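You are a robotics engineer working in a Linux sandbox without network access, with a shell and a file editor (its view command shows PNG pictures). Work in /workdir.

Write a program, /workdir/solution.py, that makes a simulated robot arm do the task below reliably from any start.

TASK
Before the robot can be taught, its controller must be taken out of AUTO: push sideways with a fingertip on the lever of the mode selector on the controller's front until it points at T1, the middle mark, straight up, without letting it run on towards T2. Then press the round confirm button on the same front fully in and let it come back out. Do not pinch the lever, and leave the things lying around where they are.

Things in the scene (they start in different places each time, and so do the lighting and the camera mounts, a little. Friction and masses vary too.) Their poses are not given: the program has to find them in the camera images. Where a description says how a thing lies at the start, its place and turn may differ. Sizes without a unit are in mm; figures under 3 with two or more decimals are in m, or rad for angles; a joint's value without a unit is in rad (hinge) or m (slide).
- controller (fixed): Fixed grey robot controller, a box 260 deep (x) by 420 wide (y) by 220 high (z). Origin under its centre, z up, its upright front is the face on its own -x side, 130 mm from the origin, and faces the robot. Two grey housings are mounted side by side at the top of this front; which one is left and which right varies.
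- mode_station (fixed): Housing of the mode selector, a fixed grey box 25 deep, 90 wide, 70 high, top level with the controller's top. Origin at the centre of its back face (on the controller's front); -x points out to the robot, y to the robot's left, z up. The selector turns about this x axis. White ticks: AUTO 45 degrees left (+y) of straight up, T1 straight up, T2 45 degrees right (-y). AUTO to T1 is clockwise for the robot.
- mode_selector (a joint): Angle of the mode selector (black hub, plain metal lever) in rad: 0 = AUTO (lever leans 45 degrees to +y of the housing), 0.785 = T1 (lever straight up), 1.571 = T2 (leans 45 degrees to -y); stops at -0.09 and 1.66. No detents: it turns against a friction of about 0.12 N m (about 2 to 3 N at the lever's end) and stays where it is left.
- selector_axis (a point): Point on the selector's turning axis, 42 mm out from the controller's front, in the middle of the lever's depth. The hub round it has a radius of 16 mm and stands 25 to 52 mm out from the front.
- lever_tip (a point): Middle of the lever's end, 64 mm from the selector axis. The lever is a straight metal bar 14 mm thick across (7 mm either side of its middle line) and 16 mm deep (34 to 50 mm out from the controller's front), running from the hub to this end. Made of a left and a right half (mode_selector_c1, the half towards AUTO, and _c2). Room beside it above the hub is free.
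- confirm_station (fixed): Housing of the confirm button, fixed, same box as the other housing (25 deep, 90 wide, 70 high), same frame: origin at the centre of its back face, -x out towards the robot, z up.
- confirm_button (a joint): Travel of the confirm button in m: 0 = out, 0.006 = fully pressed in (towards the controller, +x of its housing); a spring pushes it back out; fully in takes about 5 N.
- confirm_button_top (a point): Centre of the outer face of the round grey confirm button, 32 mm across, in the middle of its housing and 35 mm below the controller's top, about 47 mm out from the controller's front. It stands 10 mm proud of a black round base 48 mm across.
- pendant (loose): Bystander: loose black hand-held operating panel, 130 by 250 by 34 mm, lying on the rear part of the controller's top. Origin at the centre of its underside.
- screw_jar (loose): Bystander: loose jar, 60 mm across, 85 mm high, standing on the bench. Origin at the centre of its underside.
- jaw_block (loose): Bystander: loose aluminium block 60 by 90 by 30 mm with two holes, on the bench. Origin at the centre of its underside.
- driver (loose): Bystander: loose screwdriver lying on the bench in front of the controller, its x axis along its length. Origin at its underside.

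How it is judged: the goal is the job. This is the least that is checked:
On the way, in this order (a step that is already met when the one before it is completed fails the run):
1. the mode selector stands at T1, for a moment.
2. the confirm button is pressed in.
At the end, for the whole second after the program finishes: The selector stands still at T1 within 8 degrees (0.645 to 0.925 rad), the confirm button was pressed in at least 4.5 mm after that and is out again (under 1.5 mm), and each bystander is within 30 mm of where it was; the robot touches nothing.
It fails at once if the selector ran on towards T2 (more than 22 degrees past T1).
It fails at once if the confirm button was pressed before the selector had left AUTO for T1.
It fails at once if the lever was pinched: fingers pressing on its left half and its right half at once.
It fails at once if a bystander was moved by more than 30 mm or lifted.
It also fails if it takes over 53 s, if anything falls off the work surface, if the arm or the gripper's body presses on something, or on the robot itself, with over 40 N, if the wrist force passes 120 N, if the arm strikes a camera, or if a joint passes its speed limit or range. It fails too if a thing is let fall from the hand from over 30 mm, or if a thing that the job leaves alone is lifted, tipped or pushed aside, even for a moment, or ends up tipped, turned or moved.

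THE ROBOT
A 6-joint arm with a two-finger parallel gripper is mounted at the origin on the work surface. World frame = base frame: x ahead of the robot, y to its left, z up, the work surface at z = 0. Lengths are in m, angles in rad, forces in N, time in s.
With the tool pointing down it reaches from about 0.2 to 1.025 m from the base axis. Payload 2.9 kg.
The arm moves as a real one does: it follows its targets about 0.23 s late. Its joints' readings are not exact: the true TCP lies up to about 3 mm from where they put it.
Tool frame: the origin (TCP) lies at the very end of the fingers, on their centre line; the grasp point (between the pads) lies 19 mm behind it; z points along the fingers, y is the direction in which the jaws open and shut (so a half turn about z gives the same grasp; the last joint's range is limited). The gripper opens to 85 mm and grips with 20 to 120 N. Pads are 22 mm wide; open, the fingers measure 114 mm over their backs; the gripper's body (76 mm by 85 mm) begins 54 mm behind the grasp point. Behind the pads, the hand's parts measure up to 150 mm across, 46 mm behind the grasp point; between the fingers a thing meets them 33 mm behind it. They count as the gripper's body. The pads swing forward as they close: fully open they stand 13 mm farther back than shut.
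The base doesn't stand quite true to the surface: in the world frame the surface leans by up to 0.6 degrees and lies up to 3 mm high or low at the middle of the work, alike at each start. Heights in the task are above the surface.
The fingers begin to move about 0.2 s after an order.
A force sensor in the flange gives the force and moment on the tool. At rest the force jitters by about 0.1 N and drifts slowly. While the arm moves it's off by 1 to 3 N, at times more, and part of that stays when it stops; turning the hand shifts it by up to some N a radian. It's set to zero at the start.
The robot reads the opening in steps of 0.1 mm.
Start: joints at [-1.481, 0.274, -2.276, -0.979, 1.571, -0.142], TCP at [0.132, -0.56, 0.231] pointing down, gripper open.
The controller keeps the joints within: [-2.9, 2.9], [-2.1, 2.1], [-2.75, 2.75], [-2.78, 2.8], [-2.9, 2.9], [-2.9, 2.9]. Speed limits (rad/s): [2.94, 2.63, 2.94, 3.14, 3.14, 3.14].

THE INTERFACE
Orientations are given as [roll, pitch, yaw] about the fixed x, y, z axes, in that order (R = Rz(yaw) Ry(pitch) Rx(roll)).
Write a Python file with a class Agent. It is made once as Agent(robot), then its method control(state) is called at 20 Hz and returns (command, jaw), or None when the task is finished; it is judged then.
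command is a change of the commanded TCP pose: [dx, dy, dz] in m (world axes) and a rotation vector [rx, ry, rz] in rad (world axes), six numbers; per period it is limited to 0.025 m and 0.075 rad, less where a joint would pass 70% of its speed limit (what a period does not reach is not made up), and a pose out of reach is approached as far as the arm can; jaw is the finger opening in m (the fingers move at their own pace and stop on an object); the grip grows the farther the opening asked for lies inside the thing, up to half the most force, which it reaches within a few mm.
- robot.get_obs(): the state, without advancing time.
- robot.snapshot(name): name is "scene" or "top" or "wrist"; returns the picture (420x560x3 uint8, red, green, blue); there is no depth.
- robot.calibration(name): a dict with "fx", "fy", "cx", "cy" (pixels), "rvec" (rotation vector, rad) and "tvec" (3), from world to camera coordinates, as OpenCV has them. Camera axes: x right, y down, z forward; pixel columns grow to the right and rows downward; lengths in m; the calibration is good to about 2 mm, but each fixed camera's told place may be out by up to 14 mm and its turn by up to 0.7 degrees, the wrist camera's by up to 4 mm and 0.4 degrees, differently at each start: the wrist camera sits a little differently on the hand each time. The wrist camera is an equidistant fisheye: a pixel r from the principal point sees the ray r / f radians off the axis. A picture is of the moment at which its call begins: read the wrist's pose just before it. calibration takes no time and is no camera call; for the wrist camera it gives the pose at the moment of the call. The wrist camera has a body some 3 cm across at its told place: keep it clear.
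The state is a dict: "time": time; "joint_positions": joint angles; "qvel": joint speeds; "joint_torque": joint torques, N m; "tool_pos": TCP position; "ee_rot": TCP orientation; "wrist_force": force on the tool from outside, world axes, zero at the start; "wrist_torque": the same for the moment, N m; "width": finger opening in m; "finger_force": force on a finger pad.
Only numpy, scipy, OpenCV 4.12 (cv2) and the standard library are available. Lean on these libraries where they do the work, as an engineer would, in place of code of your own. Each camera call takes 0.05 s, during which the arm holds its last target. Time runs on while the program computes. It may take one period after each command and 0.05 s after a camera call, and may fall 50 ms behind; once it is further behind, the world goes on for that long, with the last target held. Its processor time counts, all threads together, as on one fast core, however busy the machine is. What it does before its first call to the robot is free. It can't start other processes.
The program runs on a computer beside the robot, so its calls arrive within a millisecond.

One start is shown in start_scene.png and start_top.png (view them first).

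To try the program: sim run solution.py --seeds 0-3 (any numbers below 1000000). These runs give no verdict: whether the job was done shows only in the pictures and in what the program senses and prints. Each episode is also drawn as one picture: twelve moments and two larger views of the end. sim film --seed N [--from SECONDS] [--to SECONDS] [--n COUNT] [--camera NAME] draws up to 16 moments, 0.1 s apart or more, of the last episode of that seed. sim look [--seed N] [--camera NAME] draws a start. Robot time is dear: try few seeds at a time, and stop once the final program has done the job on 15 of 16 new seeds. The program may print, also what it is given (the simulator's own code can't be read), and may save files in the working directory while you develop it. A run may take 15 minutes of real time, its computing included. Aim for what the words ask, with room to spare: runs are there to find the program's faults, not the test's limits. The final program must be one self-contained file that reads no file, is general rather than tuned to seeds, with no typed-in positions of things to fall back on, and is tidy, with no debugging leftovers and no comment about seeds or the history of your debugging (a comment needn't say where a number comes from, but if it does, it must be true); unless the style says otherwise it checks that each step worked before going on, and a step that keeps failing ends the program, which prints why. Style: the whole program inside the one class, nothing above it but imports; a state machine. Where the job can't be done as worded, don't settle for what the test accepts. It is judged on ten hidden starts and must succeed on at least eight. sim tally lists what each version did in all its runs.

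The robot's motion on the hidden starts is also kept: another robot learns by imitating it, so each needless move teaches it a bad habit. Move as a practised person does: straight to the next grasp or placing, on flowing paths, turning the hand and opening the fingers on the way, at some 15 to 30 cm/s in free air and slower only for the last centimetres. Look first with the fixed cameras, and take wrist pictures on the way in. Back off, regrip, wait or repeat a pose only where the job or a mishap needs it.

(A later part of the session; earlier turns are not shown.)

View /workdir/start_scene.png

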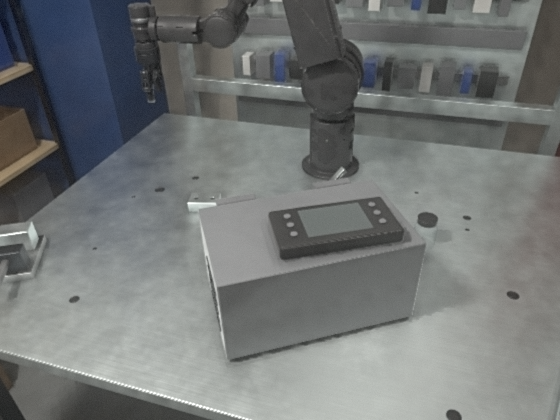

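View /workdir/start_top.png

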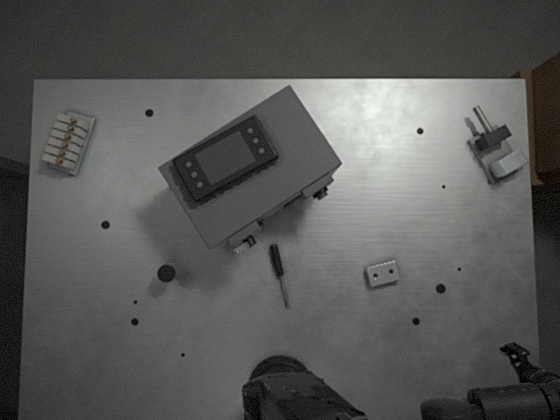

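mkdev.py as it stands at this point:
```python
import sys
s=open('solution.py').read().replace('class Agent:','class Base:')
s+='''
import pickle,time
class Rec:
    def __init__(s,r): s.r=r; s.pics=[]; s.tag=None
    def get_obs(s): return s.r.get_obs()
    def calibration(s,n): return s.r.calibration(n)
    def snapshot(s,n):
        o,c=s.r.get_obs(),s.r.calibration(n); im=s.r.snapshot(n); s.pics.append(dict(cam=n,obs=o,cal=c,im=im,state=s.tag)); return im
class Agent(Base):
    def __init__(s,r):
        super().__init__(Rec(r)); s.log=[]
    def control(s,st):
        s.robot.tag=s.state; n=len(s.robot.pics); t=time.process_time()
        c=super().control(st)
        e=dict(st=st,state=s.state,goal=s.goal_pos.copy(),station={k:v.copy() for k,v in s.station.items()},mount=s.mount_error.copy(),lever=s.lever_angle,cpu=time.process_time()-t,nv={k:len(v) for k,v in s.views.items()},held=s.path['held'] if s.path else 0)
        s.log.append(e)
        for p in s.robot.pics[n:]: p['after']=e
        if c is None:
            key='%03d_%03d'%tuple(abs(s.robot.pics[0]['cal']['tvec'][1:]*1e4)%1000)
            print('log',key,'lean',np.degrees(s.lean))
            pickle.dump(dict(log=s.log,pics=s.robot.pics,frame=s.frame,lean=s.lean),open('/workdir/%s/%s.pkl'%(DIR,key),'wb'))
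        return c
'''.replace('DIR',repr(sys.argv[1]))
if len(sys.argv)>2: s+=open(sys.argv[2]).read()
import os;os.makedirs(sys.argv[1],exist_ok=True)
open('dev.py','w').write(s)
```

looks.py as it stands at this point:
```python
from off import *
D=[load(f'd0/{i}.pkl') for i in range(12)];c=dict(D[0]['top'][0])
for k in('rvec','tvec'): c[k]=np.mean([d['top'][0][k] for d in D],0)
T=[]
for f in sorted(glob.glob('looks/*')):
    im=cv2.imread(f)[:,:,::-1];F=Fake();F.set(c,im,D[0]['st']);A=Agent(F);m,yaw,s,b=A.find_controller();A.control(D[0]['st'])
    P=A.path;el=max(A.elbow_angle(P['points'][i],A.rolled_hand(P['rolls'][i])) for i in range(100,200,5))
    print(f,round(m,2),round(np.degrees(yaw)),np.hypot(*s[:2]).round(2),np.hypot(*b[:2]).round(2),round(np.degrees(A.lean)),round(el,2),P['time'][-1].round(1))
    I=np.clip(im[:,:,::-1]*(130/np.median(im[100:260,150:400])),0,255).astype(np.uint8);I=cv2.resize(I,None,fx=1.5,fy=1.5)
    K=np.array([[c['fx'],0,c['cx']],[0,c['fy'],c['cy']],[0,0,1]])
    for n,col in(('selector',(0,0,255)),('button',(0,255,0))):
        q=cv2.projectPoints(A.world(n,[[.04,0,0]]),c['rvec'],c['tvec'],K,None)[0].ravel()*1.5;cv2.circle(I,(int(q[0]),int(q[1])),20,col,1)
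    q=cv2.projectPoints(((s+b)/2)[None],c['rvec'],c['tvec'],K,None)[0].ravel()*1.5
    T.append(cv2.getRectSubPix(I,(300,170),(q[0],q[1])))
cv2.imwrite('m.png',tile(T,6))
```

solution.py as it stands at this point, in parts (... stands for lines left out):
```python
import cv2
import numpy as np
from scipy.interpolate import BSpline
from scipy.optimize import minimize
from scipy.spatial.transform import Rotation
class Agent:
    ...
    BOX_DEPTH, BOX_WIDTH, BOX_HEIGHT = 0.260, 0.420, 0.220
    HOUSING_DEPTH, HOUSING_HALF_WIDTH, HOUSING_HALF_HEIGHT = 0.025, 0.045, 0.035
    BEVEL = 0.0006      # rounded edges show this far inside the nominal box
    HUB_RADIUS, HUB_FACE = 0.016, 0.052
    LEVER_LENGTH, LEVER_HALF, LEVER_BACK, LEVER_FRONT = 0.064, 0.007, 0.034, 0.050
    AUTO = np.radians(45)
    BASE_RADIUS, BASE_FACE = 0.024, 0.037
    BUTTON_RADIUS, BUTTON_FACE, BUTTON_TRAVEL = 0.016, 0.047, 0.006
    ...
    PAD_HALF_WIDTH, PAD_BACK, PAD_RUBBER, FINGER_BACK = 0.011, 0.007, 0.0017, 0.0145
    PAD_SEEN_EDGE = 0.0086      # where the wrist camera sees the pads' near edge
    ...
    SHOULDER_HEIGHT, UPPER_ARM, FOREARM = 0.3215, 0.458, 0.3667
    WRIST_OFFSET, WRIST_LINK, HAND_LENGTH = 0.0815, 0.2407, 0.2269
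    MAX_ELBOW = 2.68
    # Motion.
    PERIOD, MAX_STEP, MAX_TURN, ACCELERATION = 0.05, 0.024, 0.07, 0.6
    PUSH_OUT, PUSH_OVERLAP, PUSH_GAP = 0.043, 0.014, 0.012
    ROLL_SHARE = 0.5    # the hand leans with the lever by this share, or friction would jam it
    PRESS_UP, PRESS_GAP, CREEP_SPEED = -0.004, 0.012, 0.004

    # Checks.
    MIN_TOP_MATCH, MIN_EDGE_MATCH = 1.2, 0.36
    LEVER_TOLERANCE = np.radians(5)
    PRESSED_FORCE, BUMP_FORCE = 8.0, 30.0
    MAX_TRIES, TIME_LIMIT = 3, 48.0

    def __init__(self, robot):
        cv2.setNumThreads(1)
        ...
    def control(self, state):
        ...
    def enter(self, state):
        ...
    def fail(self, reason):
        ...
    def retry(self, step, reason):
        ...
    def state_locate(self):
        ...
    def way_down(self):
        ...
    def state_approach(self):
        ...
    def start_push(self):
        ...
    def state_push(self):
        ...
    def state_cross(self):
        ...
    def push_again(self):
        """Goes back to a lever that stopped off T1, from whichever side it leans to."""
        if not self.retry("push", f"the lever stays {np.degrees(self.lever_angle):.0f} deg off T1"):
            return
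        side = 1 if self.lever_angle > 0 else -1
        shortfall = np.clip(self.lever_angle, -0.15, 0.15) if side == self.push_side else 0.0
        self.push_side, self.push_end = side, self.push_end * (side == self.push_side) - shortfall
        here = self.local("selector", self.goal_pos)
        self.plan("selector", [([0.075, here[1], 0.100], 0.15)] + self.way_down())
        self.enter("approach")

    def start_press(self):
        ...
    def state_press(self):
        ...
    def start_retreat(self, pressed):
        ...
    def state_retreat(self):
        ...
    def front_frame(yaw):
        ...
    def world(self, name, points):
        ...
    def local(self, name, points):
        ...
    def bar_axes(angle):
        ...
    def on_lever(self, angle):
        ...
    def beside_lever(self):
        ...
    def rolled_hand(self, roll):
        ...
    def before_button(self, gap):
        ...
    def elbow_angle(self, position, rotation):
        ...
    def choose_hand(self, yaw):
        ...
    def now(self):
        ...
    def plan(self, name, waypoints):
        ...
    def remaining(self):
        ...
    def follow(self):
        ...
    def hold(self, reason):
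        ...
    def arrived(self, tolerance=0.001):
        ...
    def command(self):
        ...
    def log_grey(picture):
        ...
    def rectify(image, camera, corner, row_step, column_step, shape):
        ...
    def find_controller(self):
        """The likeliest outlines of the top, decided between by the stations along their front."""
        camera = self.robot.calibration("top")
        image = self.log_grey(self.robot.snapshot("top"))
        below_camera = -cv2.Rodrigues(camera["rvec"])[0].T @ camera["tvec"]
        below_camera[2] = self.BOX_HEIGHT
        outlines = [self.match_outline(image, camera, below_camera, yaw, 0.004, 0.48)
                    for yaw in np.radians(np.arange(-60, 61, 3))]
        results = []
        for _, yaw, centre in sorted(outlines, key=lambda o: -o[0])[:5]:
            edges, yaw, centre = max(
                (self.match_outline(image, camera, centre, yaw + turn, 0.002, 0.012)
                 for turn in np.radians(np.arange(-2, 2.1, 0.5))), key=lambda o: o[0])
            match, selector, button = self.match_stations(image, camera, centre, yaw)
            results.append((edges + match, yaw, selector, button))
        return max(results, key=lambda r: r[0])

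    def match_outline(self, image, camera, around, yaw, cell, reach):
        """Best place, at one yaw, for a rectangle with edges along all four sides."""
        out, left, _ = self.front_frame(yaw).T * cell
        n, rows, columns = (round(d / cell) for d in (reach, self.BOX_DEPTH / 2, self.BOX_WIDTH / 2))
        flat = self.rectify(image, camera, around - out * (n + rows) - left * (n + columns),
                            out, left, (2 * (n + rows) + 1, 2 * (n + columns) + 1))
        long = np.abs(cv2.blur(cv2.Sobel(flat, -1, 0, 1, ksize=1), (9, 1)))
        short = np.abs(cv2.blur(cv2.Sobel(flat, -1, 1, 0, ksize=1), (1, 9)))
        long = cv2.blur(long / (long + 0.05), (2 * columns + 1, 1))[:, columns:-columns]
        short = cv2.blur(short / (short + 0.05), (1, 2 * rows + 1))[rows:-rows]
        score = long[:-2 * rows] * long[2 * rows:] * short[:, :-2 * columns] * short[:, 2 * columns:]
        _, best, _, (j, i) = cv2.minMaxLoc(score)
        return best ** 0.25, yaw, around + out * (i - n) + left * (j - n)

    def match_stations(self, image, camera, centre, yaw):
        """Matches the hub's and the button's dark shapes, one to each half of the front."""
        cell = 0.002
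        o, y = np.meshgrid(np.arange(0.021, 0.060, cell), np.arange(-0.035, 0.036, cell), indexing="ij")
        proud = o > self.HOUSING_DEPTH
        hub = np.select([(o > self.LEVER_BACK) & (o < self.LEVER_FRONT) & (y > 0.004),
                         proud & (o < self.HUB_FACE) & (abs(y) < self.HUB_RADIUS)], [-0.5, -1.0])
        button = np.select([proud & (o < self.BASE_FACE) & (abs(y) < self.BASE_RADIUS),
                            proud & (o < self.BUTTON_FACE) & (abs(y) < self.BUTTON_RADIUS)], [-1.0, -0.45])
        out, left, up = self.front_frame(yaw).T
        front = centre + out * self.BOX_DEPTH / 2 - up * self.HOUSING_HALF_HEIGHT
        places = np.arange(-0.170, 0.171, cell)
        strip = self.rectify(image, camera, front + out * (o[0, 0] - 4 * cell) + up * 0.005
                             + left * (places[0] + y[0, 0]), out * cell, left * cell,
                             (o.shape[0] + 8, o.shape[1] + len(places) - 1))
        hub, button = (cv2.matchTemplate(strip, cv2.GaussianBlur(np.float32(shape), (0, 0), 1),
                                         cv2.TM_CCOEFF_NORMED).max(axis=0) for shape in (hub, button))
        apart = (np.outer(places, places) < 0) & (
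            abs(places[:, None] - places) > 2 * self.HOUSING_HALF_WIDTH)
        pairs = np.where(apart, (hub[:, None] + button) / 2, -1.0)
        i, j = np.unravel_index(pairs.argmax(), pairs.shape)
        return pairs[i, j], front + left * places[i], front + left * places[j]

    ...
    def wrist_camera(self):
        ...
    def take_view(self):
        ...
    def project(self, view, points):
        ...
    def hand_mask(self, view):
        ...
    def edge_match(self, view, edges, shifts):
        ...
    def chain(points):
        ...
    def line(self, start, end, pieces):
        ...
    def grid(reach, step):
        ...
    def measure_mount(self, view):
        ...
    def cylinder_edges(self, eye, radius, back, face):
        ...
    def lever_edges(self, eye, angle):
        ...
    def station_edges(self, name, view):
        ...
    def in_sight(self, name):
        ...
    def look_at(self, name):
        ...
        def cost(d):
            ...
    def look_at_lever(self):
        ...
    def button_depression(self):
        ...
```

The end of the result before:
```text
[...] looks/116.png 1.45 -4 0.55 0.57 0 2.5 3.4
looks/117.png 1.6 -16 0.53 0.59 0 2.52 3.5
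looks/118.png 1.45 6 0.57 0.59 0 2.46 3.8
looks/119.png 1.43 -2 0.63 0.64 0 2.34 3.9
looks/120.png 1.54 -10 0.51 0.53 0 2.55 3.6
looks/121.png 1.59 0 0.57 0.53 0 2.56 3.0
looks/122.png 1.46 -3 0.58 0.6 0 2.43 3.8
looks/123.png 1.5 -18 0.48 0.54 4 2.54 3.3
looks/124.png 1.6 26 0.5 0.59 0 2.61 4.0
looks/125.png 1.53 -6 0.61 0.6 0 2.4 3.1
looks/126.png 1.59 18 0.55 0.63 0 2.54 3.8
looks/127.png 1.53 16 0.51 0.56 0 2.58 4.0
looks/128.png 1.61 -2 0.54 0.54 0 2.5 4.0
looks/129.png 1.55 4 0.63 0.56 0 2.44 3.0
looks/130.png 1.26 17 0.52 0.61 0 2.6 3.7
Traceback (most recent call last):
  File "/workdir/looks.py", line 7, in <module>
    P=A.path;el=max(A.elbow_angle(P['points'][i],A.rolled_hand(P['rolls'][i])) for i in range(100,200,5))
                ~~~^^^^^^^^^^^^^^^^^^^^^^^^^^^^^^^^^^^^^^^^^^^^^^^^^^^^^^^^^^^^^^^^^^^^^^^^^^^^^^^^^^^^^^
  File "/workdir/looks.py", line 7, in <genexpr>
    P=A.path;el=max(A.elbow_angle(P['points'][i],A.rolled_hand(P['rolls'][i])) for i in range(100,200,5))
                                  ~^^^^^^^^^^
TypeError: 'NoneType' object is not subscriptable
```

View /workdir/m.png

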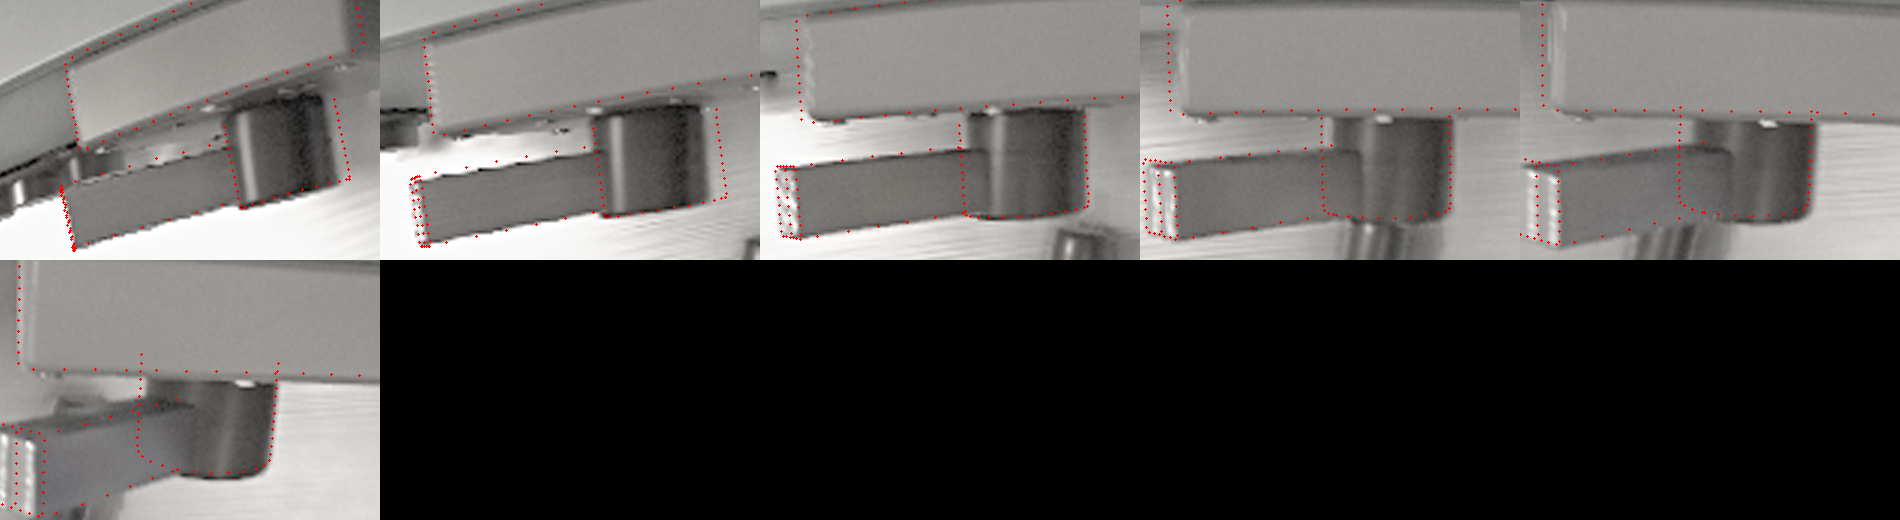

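```bash
cd /workdir; sed -i 's/A=Agent(F);m,/A=Agent(F);A.MIN_TOP_MATCH=0;m,/' looks.py; python3 looks.py | tail -18
```

View /workdir/m.png

```text
looks/130.png 1.26 17 0.52 0.61 0 2.6 3.7
looks/131.png 0.91 -18 0.4 0.2 10 3.14 3.2
looks/132.png 1.55 -1 0.53 0.55 0 2.53 3.9
looks/133.png 1.35 -19 0.52 0.57 0 2.53 3.3
looks/134.png 1.49 18 0.5 0.59 4 2.61 3.7
looks/135.png 1.63 -4 0.52 0.5 4 2.48 4.0
looks/136.png 1.56 13 0.58 0.51 4 2.56 3.1
looks/137.png 1.61 20 0.53 0.63 2 2.61 3.6
looks/138.png 1.49 1 0.52 0.52 2 2.57 3.3
looks/139.png 1.63 -37 0.45 0.57 4 2.55 3.6
looks/140.png 1.72 13 0.48 0.52 2 2.59 3.9
looks/141.png 1.62 -4 0.51 0.55 0 2.57 3.5
looks/142.png 1.47 13 0.47 0.52 4 2.58 3.9
looks/143.png 1.44 24 0.6 0.55 0 2.49 3.7
looks/144.png 1.54 -34 0.51 0.61 0 2.53 3.3
looks/145.png 1.54 -18 0.53 0.56 0 2.52 3.1
looks/146.png 1.68 25 0.62 0.54 0 2.5 3.5
looks/147.png 1.33 -2 0.56 0.55 0 2.48 4.1
```

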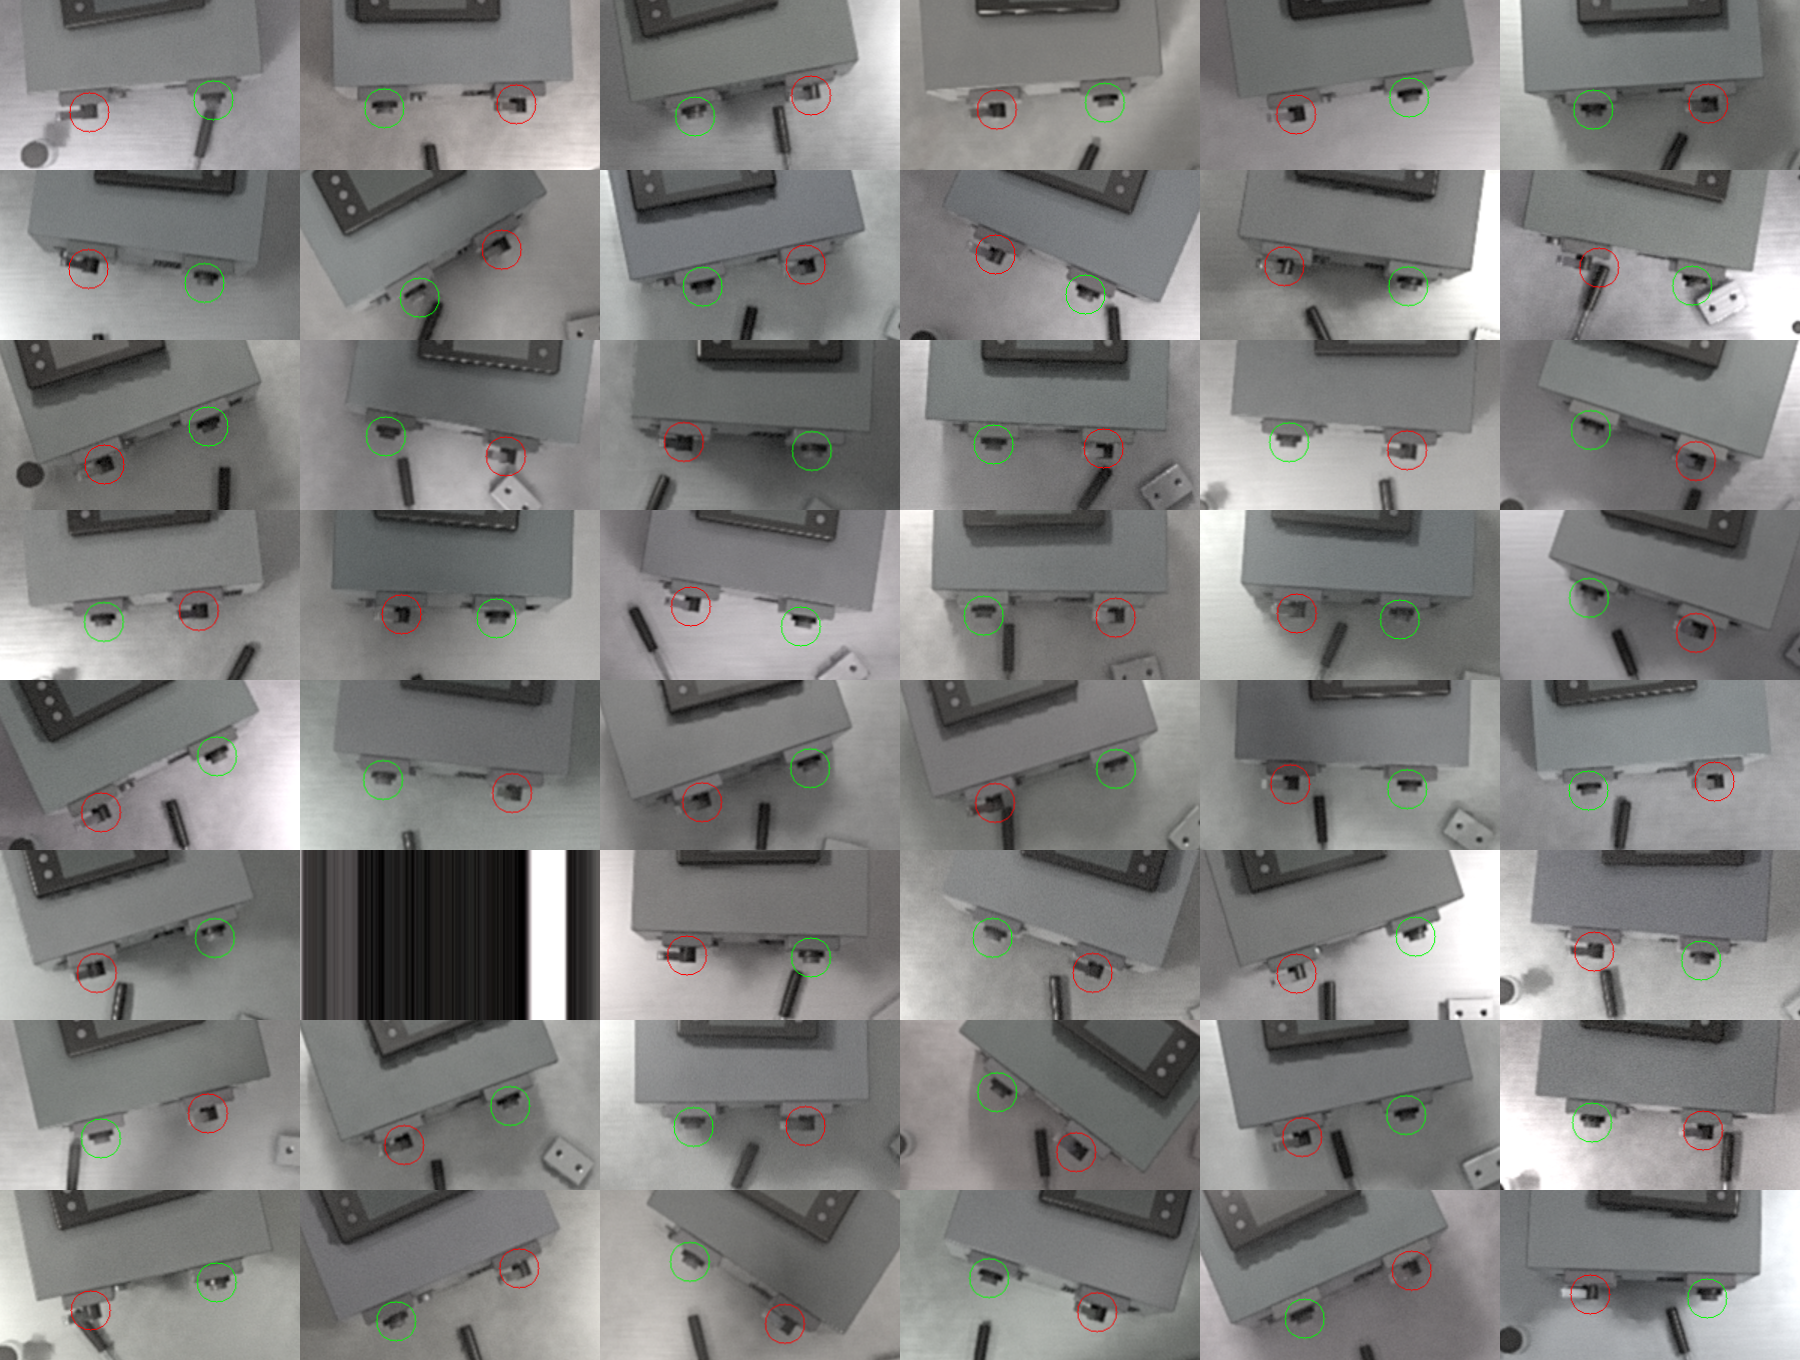

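```bash
cd /workdir; python3 - <<'E'
s=open('solution.py').read()
def R(a,b):
    global s
    assert s.count(a)==1,a
    s=s.replace(a,b)
R('''        below_camera = -cv2.Rodrigues(camera["rvec"])[0].T @ camera["tvec"]
        below_camera[2] = self.BOX_HEIGHT
        outlines = [self.match_outline(image, camera, below_camera, yaw, 0.004, 0.48)
                    for yaw in np.radians(np.arange(-60, 61, 3))]
''','''        outlines = []
        for yaw in np.radians(np.arange(-60, 61, 2.5)):
            # Only where a front at this yaw would face the robot and be within its reach.
            ahead = [0.0, 0.0, self.BOX_HEIGHT] - 0.75 * self.front_frame(yaw)[:, 0]
            outlines.append(self.match_outline(image, camera, ahead, yaw, 0.004, (0.28, 0.40)))
''')
R('[:5]:','[:8]:')
R('0.002, 0.012)\n','0.002, (0.012, 0.012))\n')
R('''        n, rows, columns = (round(d / cell) for d in (reach, self.BOX_DEPTH / 2, self.BOX_WIDTH / 2))
        flat = self.rectify(image, camera, around - out * (n + rows) - left * (n + columns),
                            out, left, (2 * (n + rows) + 1, 2 * (n + columns) + 1))
        long = np.abs(cv2.blur(cv2.Sobel(flat, -1, 0, 1, ksize=1), (9, 1)))
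        short = np.abs(cv2.blur(cv2.Sobel(flat, -1, 1, 0, ksize=1), (1, 9)))
        long = cv2.blur(long / (long + 0.05), (2 * columns + 1, 1))[:, columns:-columns]
        short = cv2.blur(short / (short + 0.05), (1, 2 * rows + 1))[rows:-rows]
''','''        n, m, rows, columns = (round(d / cell) for d in (*reach, size[0] / 2, size[1] / 2))
        flat = self.rectify(image, camera, around - out * (n + rows) - left * (m + columns),
                            out, left, (2 * (n + rows) + 1, 2 * (m + columns) + 1))
        long = np.abs(cv2.blur(cv2.Sobel(flat, -1, 0, 1, ksize=1), (9, 1)))
        short = np.abs(cv2.blur(cv2.Sobel(flat, -1, 1, 0, ksize=1), (1, 9)))
        long = cv2.blur(long / (long + 0.05), (2 * columns + 1, 1))[:, columns:-columns]
        short = cv2.blur(short / (short + 0.05), (1, 2 * rows + 1))[rows:-rows]
''')
R('''    def match_outline(self, image, camera, around, yaw, cell, reach):
        """Best place, at one yaw, for a rectangle with edges along all four sides."""
''','''    def rectangle_scores(self, image, camera, around, yaw, size, cell, reach):
        """For each place near `around`: has a level rectangle there edges on all four sides? 0 to 1."""
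''')
R('''        _, best, _, (j, i) = cv2.minMaxLoc(score)
        return best ** 0.25, yaw, around + out * (i - n) + left * (j - n)
''','''        return np.sqrt(np.sqrt(np.abs(score)))

    def match_outline(self, image, camera, around, yaw, cell, reach):
        """Best place, at one yaw, for the controller's top."""
        scores = self.rectangle_scores(image, camera, around, yaw, (self.BOX_DEPTH, self.BOX_WIDTH),
                                       cell, reach)
        best = np.array(np.unravel_index(scores.argmax(), scores.shape))
        offset = cell * (best - np.array(scores.shape) // 2)
        return scores.max(), yaw, around + self.front_frame(yaw)[:, :2] @ offset
''')
R('''        apart = (np.outer''','''        housing = self.rectangle_scores(
            image, camera, centre + out * (self.BOX_DEPTH + self.HOUSING_DEPTH) / 2, yaw,
            (self.HOUSING_DEPTH, 2 * self.HOUSING_HALF_WIDTH), cell, (0.006, places[-1])).max(axis=0)
        hub, button = hub + housing, button + housing
        apart = (np.outer''')
R('''"""Matches the hub's and the button's dark shapes, one to each half of the front."""''','''"""Matches the hub and the button, each on its housing, one to each half of the front."""''')
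R('MIN_EDGE_MATCH = 1.2,','MIN_EDGE_MATCH = 1.6,')
open('solution.py','w').write(s)
E
for s in $(seq 148 171); do p=$(sim look --seed $s --camera top | awk '{print $2}'); mv $p looks/$s.png; done
sed -i 's/tile(T,6)/tile(T,8)/; s/(300,170)/(250,160)/' looks.py; python3 looks.py | sort -k2 -n | head -12;  python3 looks.py | sort -k7 -n | tail -4; python3 off.py | head -12; python3 looks.py >/dev/null
```

View /workdir/m.png

```text
looks/130.png 1.89 18 0.52 0.61 0 2.61 3.7
looks/111.png 1.93 -10 0.48 0.5 4 2.55 3.5
looks/131.png 1.95 -28 0.62 0.5 4 2.22 4.5
looks/133.png 1.95 -19 0.52 0.57 0 2.53 3.3
looks/106.png 1.96 -7 0.63 0.62 0 2.33 4.0
looks/102.png 2.0 10 0.56 0.55 0 2.51 3.6
looks/107.png 2.01 30 0.63 0.53 0 2.51 3.4
looks/147.png 2.02 -2 0.56 0.55 0 2.48 4.1
looks/116.png 2.05 -4 0.55 0.57 0 2.5 3.4
looks/158.png 2.05 9 0.61 0.61 0 2.38 3.7
looks/100.png 2.06 6 0.55 0.52 2 2.45 4.5
looks/118.png 2.06 6 0.57 0.59 0 2.46 3.8
looks/124.png 2.28 26 0.5 0.59 0 2.61 4.0
looks/130.png 1.89 18 0.52 0.61 0 2.61 3.7
looks/137.png 2.33 20 0.53 0.63 2 2.61 3.6
looks/162.png 2.23 24 0.55 0.66 0 2.63 3.6
0 2.21 -13.0 [ 0.4793 -0.0969  0.185 ] [0.5293 0.1194 0.185 ] 0.16 2.0 3.31
1 2.24 -5.0 [ 0.5835 -0.031   0.185 ] [0.6018 0.1782 0.185 ] 0.15 0.0 3.67
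2 2.16 -11.0 [ 0.5498 -0.0134  0.185 ] [0.5926 0.2065 0.185 ] 0.15 0.0 3.7
3 2.19 4.0 [ 0.5638 -0.1569  0.185 ] [0.5494 0.0486 0.185 ] 0.22 0.0 3.21
4 2.13 0.5 [0.5121 0.1469 0.185 ] [ 0.5141 -0.0851  0.185 ] 0.21 2.0 4.16
5 2.18 -7.0 [0.5716 0.2423 0.185 ] [0.5494 0.0616 0.185 ] 0.22 0.0 4.58
6 2.05 -6.0 [ 0.5856 -0.1474  0.185 ] [0.6063 0.0496 0.185 ] 0.23 0.0 3.33
7 2.36 11.5 [ 0.5105 -0.0232  0.185 ] [0.4659 0.1963 0.185 ] 0.22 4.0 3.49
8 2.26 -21.0 [0.5947 0.0138 0.185 ] [ 0.5122 -0.201   0.185 ] 0.17 0.0 3.91
9 2.31 16.5 [0.5251 0.2162 0.185 ] [0.5842 0.0167 0.185 ] 0.13 0.0 4.34
10 2.2 -32.5 [ 0.5284 -0.1422  0.185 ] [0.6208 0.0029 0.185 ] 0.13 0.0 3.35
11 2.12 -10.0 [0.5342 0.0581 0.185 ] [ 0.4957 -0.1605  0.185 ] 0.11 2.0 3.91
```

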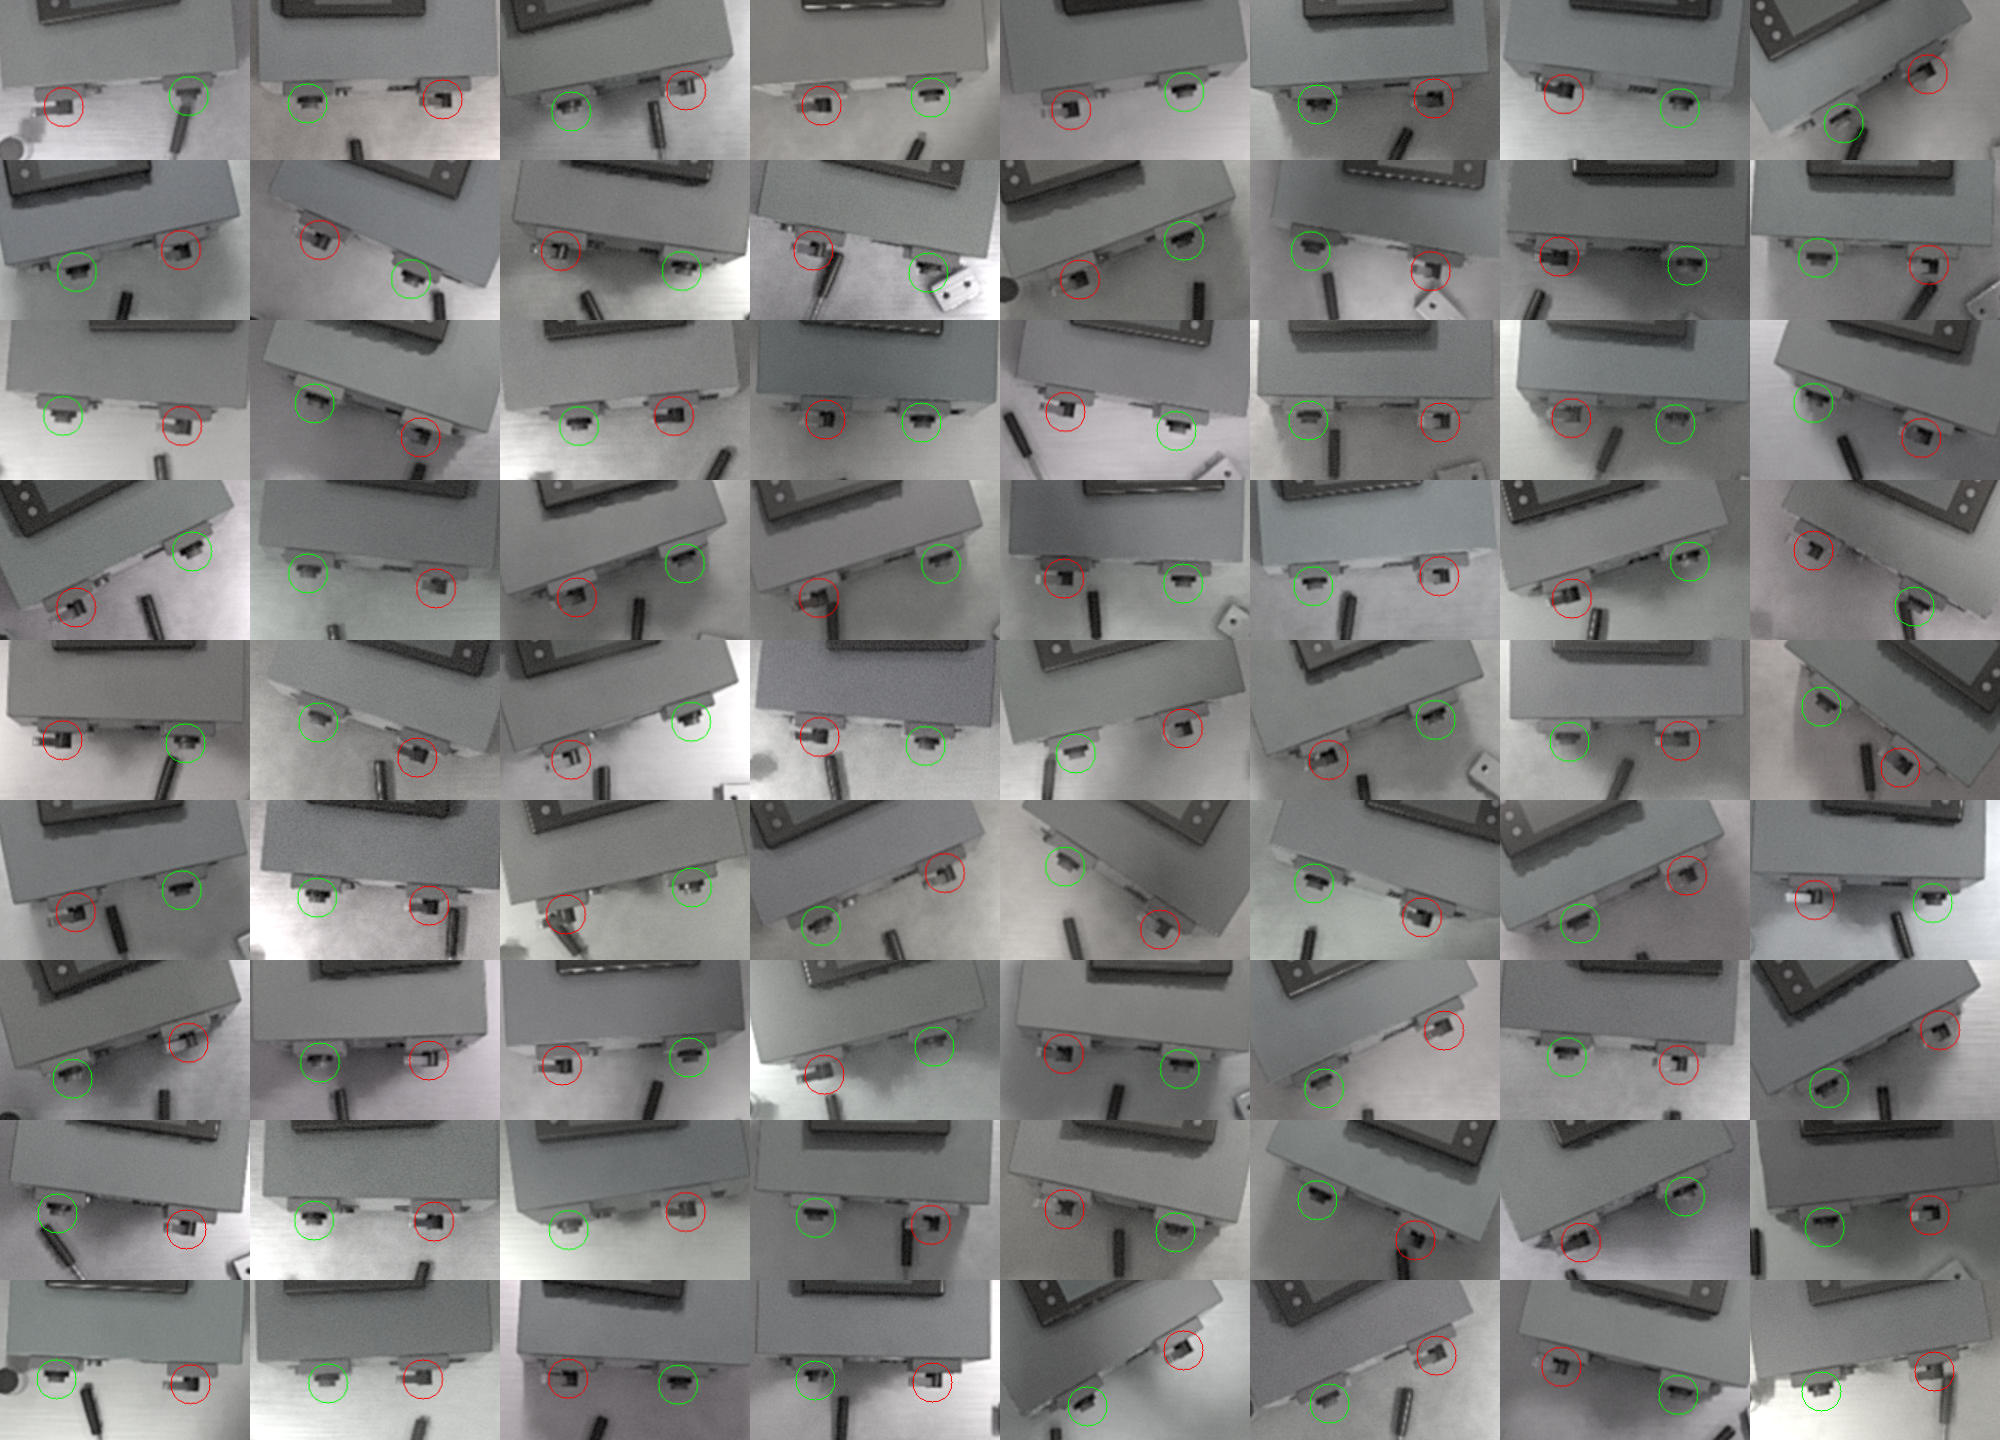

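```bash
cd /workdir; python3 - <<'E'
s=open('solution.py').read()
def R(a,b):
    global s
    assert s.count(a)==1,a
    s=s.replace(a,b)
R('''        shortfall = np.clip(self.lever_angle, -0.15, 0.15) if side == self.push_side else 0.0
        self.push_side, self.push_end = side, self.push_end * (side == self.push_side) - shortfall
''','''        fell_just_short = side == self.push_side and abs(self.lever_angle) < 0.2
        self.push_end = self.push_end - self.lever_angle if fell_just_short else 0.0
        self.push_side = side
''')
open('solution.py','w').write(s)
E
python3 mkdev.py d4; sim run dev.py --seeds 111,131,139 | grep -v drawn
cat > inj.txt <<'E'
Agent0=Agent
class Agent(Agent0):
    def state_locate(s):
        super().state_locate()
        s.push_end=0.16 if s.station['selector'][1]>0 else -0.16
E
python3 mkdev.py d4 inj.txt; sim run dev.py --seeds 3-4 | grep -v drawn; python3 summ.py 'd4/*'
```

View /workdir/m0.png

```text
seed 111: ran (11.05 s)
  peaks (forces smoothed over 0.04 s; joint_speed as a share of its limit): {'wrist_N': 17.76, 'joint_speed': 0.25}
  printed:
    Done: lever +0.0 deg from T1, button pressed and out again.
    log 631_774 lean 2.0
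seed 131: ran (11.85 s)
  peaks (forces smoothed over 0.04 s; joint_speed as a share of its limit): {'wrist_N': 14.92, 'joint_speed': 0.27}
  printed:
    Done: lever +0.0 deg from T1, button pressed and out again.
    log 277_674 lean 10.0
seed 139: ran (10.11 s, 0.06 s of it while the program computed)
  peaks (forces smoothed over 0.04 s; joint_speed as a share of its limit): {'wrist_N': 14.3, 'joint_speed': 0.25}
  printed:
    Done: lever -1.0 deg from T1, button pressed and out again.
    log 652_796 lean 2.0
3 run
seed 3: ran (13.5 s)
  peaks (forces smoothed over 0.04 s; joint_speed as a share of its limit): {'wrist_N': 14.31, 'joint_speed': 0.25}
  printed:
    Done: lever -2.0 deg from T1, button pressed and out again.
    log 402_876 lean 2.0
seed 4: ran (13.6 s)
  peaks (forces smoothed over 0.04 s; joint_speed as a share of its limit): {'wrist_N': 18.38, 'joint_speed': 0.2}
  printed:
    Done: lever -1.0 deg from T1, button pressed and out again.
    log 593_553 lean 0.0
2 run
d4/277_674.pkl T=10.5 done lean=10 mount=[-2.5  1.4] z=182,181 lever=0 pushF=4.9 held=0.00 elbow=-2.61 cpu=0.07 onset=-0.2 stop=6.8 yz=[-0.1 -3.6] F=13
d4/402_876.pkl T=12.2 done lean=2 mount=[-0.  -0.4] z=184,181 lever=-2 pushF=6.6 held=0.00 elbow=-2.62 cpu=0.08 onset=-2.7 stop=5.0 yz=[ 0.4 -3.3] F=13
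d4/593_553.pkl T=12.2 done lean=0 mount=[-2.1 -0.4] z=178,178 lever=-1 pushF=6.1 held=0.00 elbow=-2.46 cpu=0.09 onset=-2.0 stop=5.6 yz=[-0.5 -3.7] F=15
d4/631_774.pkl T=9.7 done lean=2 mount=[ 1.  -0.7] z=182,182 lever=0 pushF=5.0 held=0.00 elbow=-2.65 cpu=0.08 onset=0.4 stop=6.5 yz=[-0.5 -3.6] F=16
d4/652_796.pkl T=8.8 done lean=2 mount=[2.1 1. ] z=180,179 lever=-1 pushF=9.4 held=0.00 elbow=-2.60 cpu=0.09 onset=-1.5 stop=5.3 yz=[ 0.2 -3.3] F=13
```

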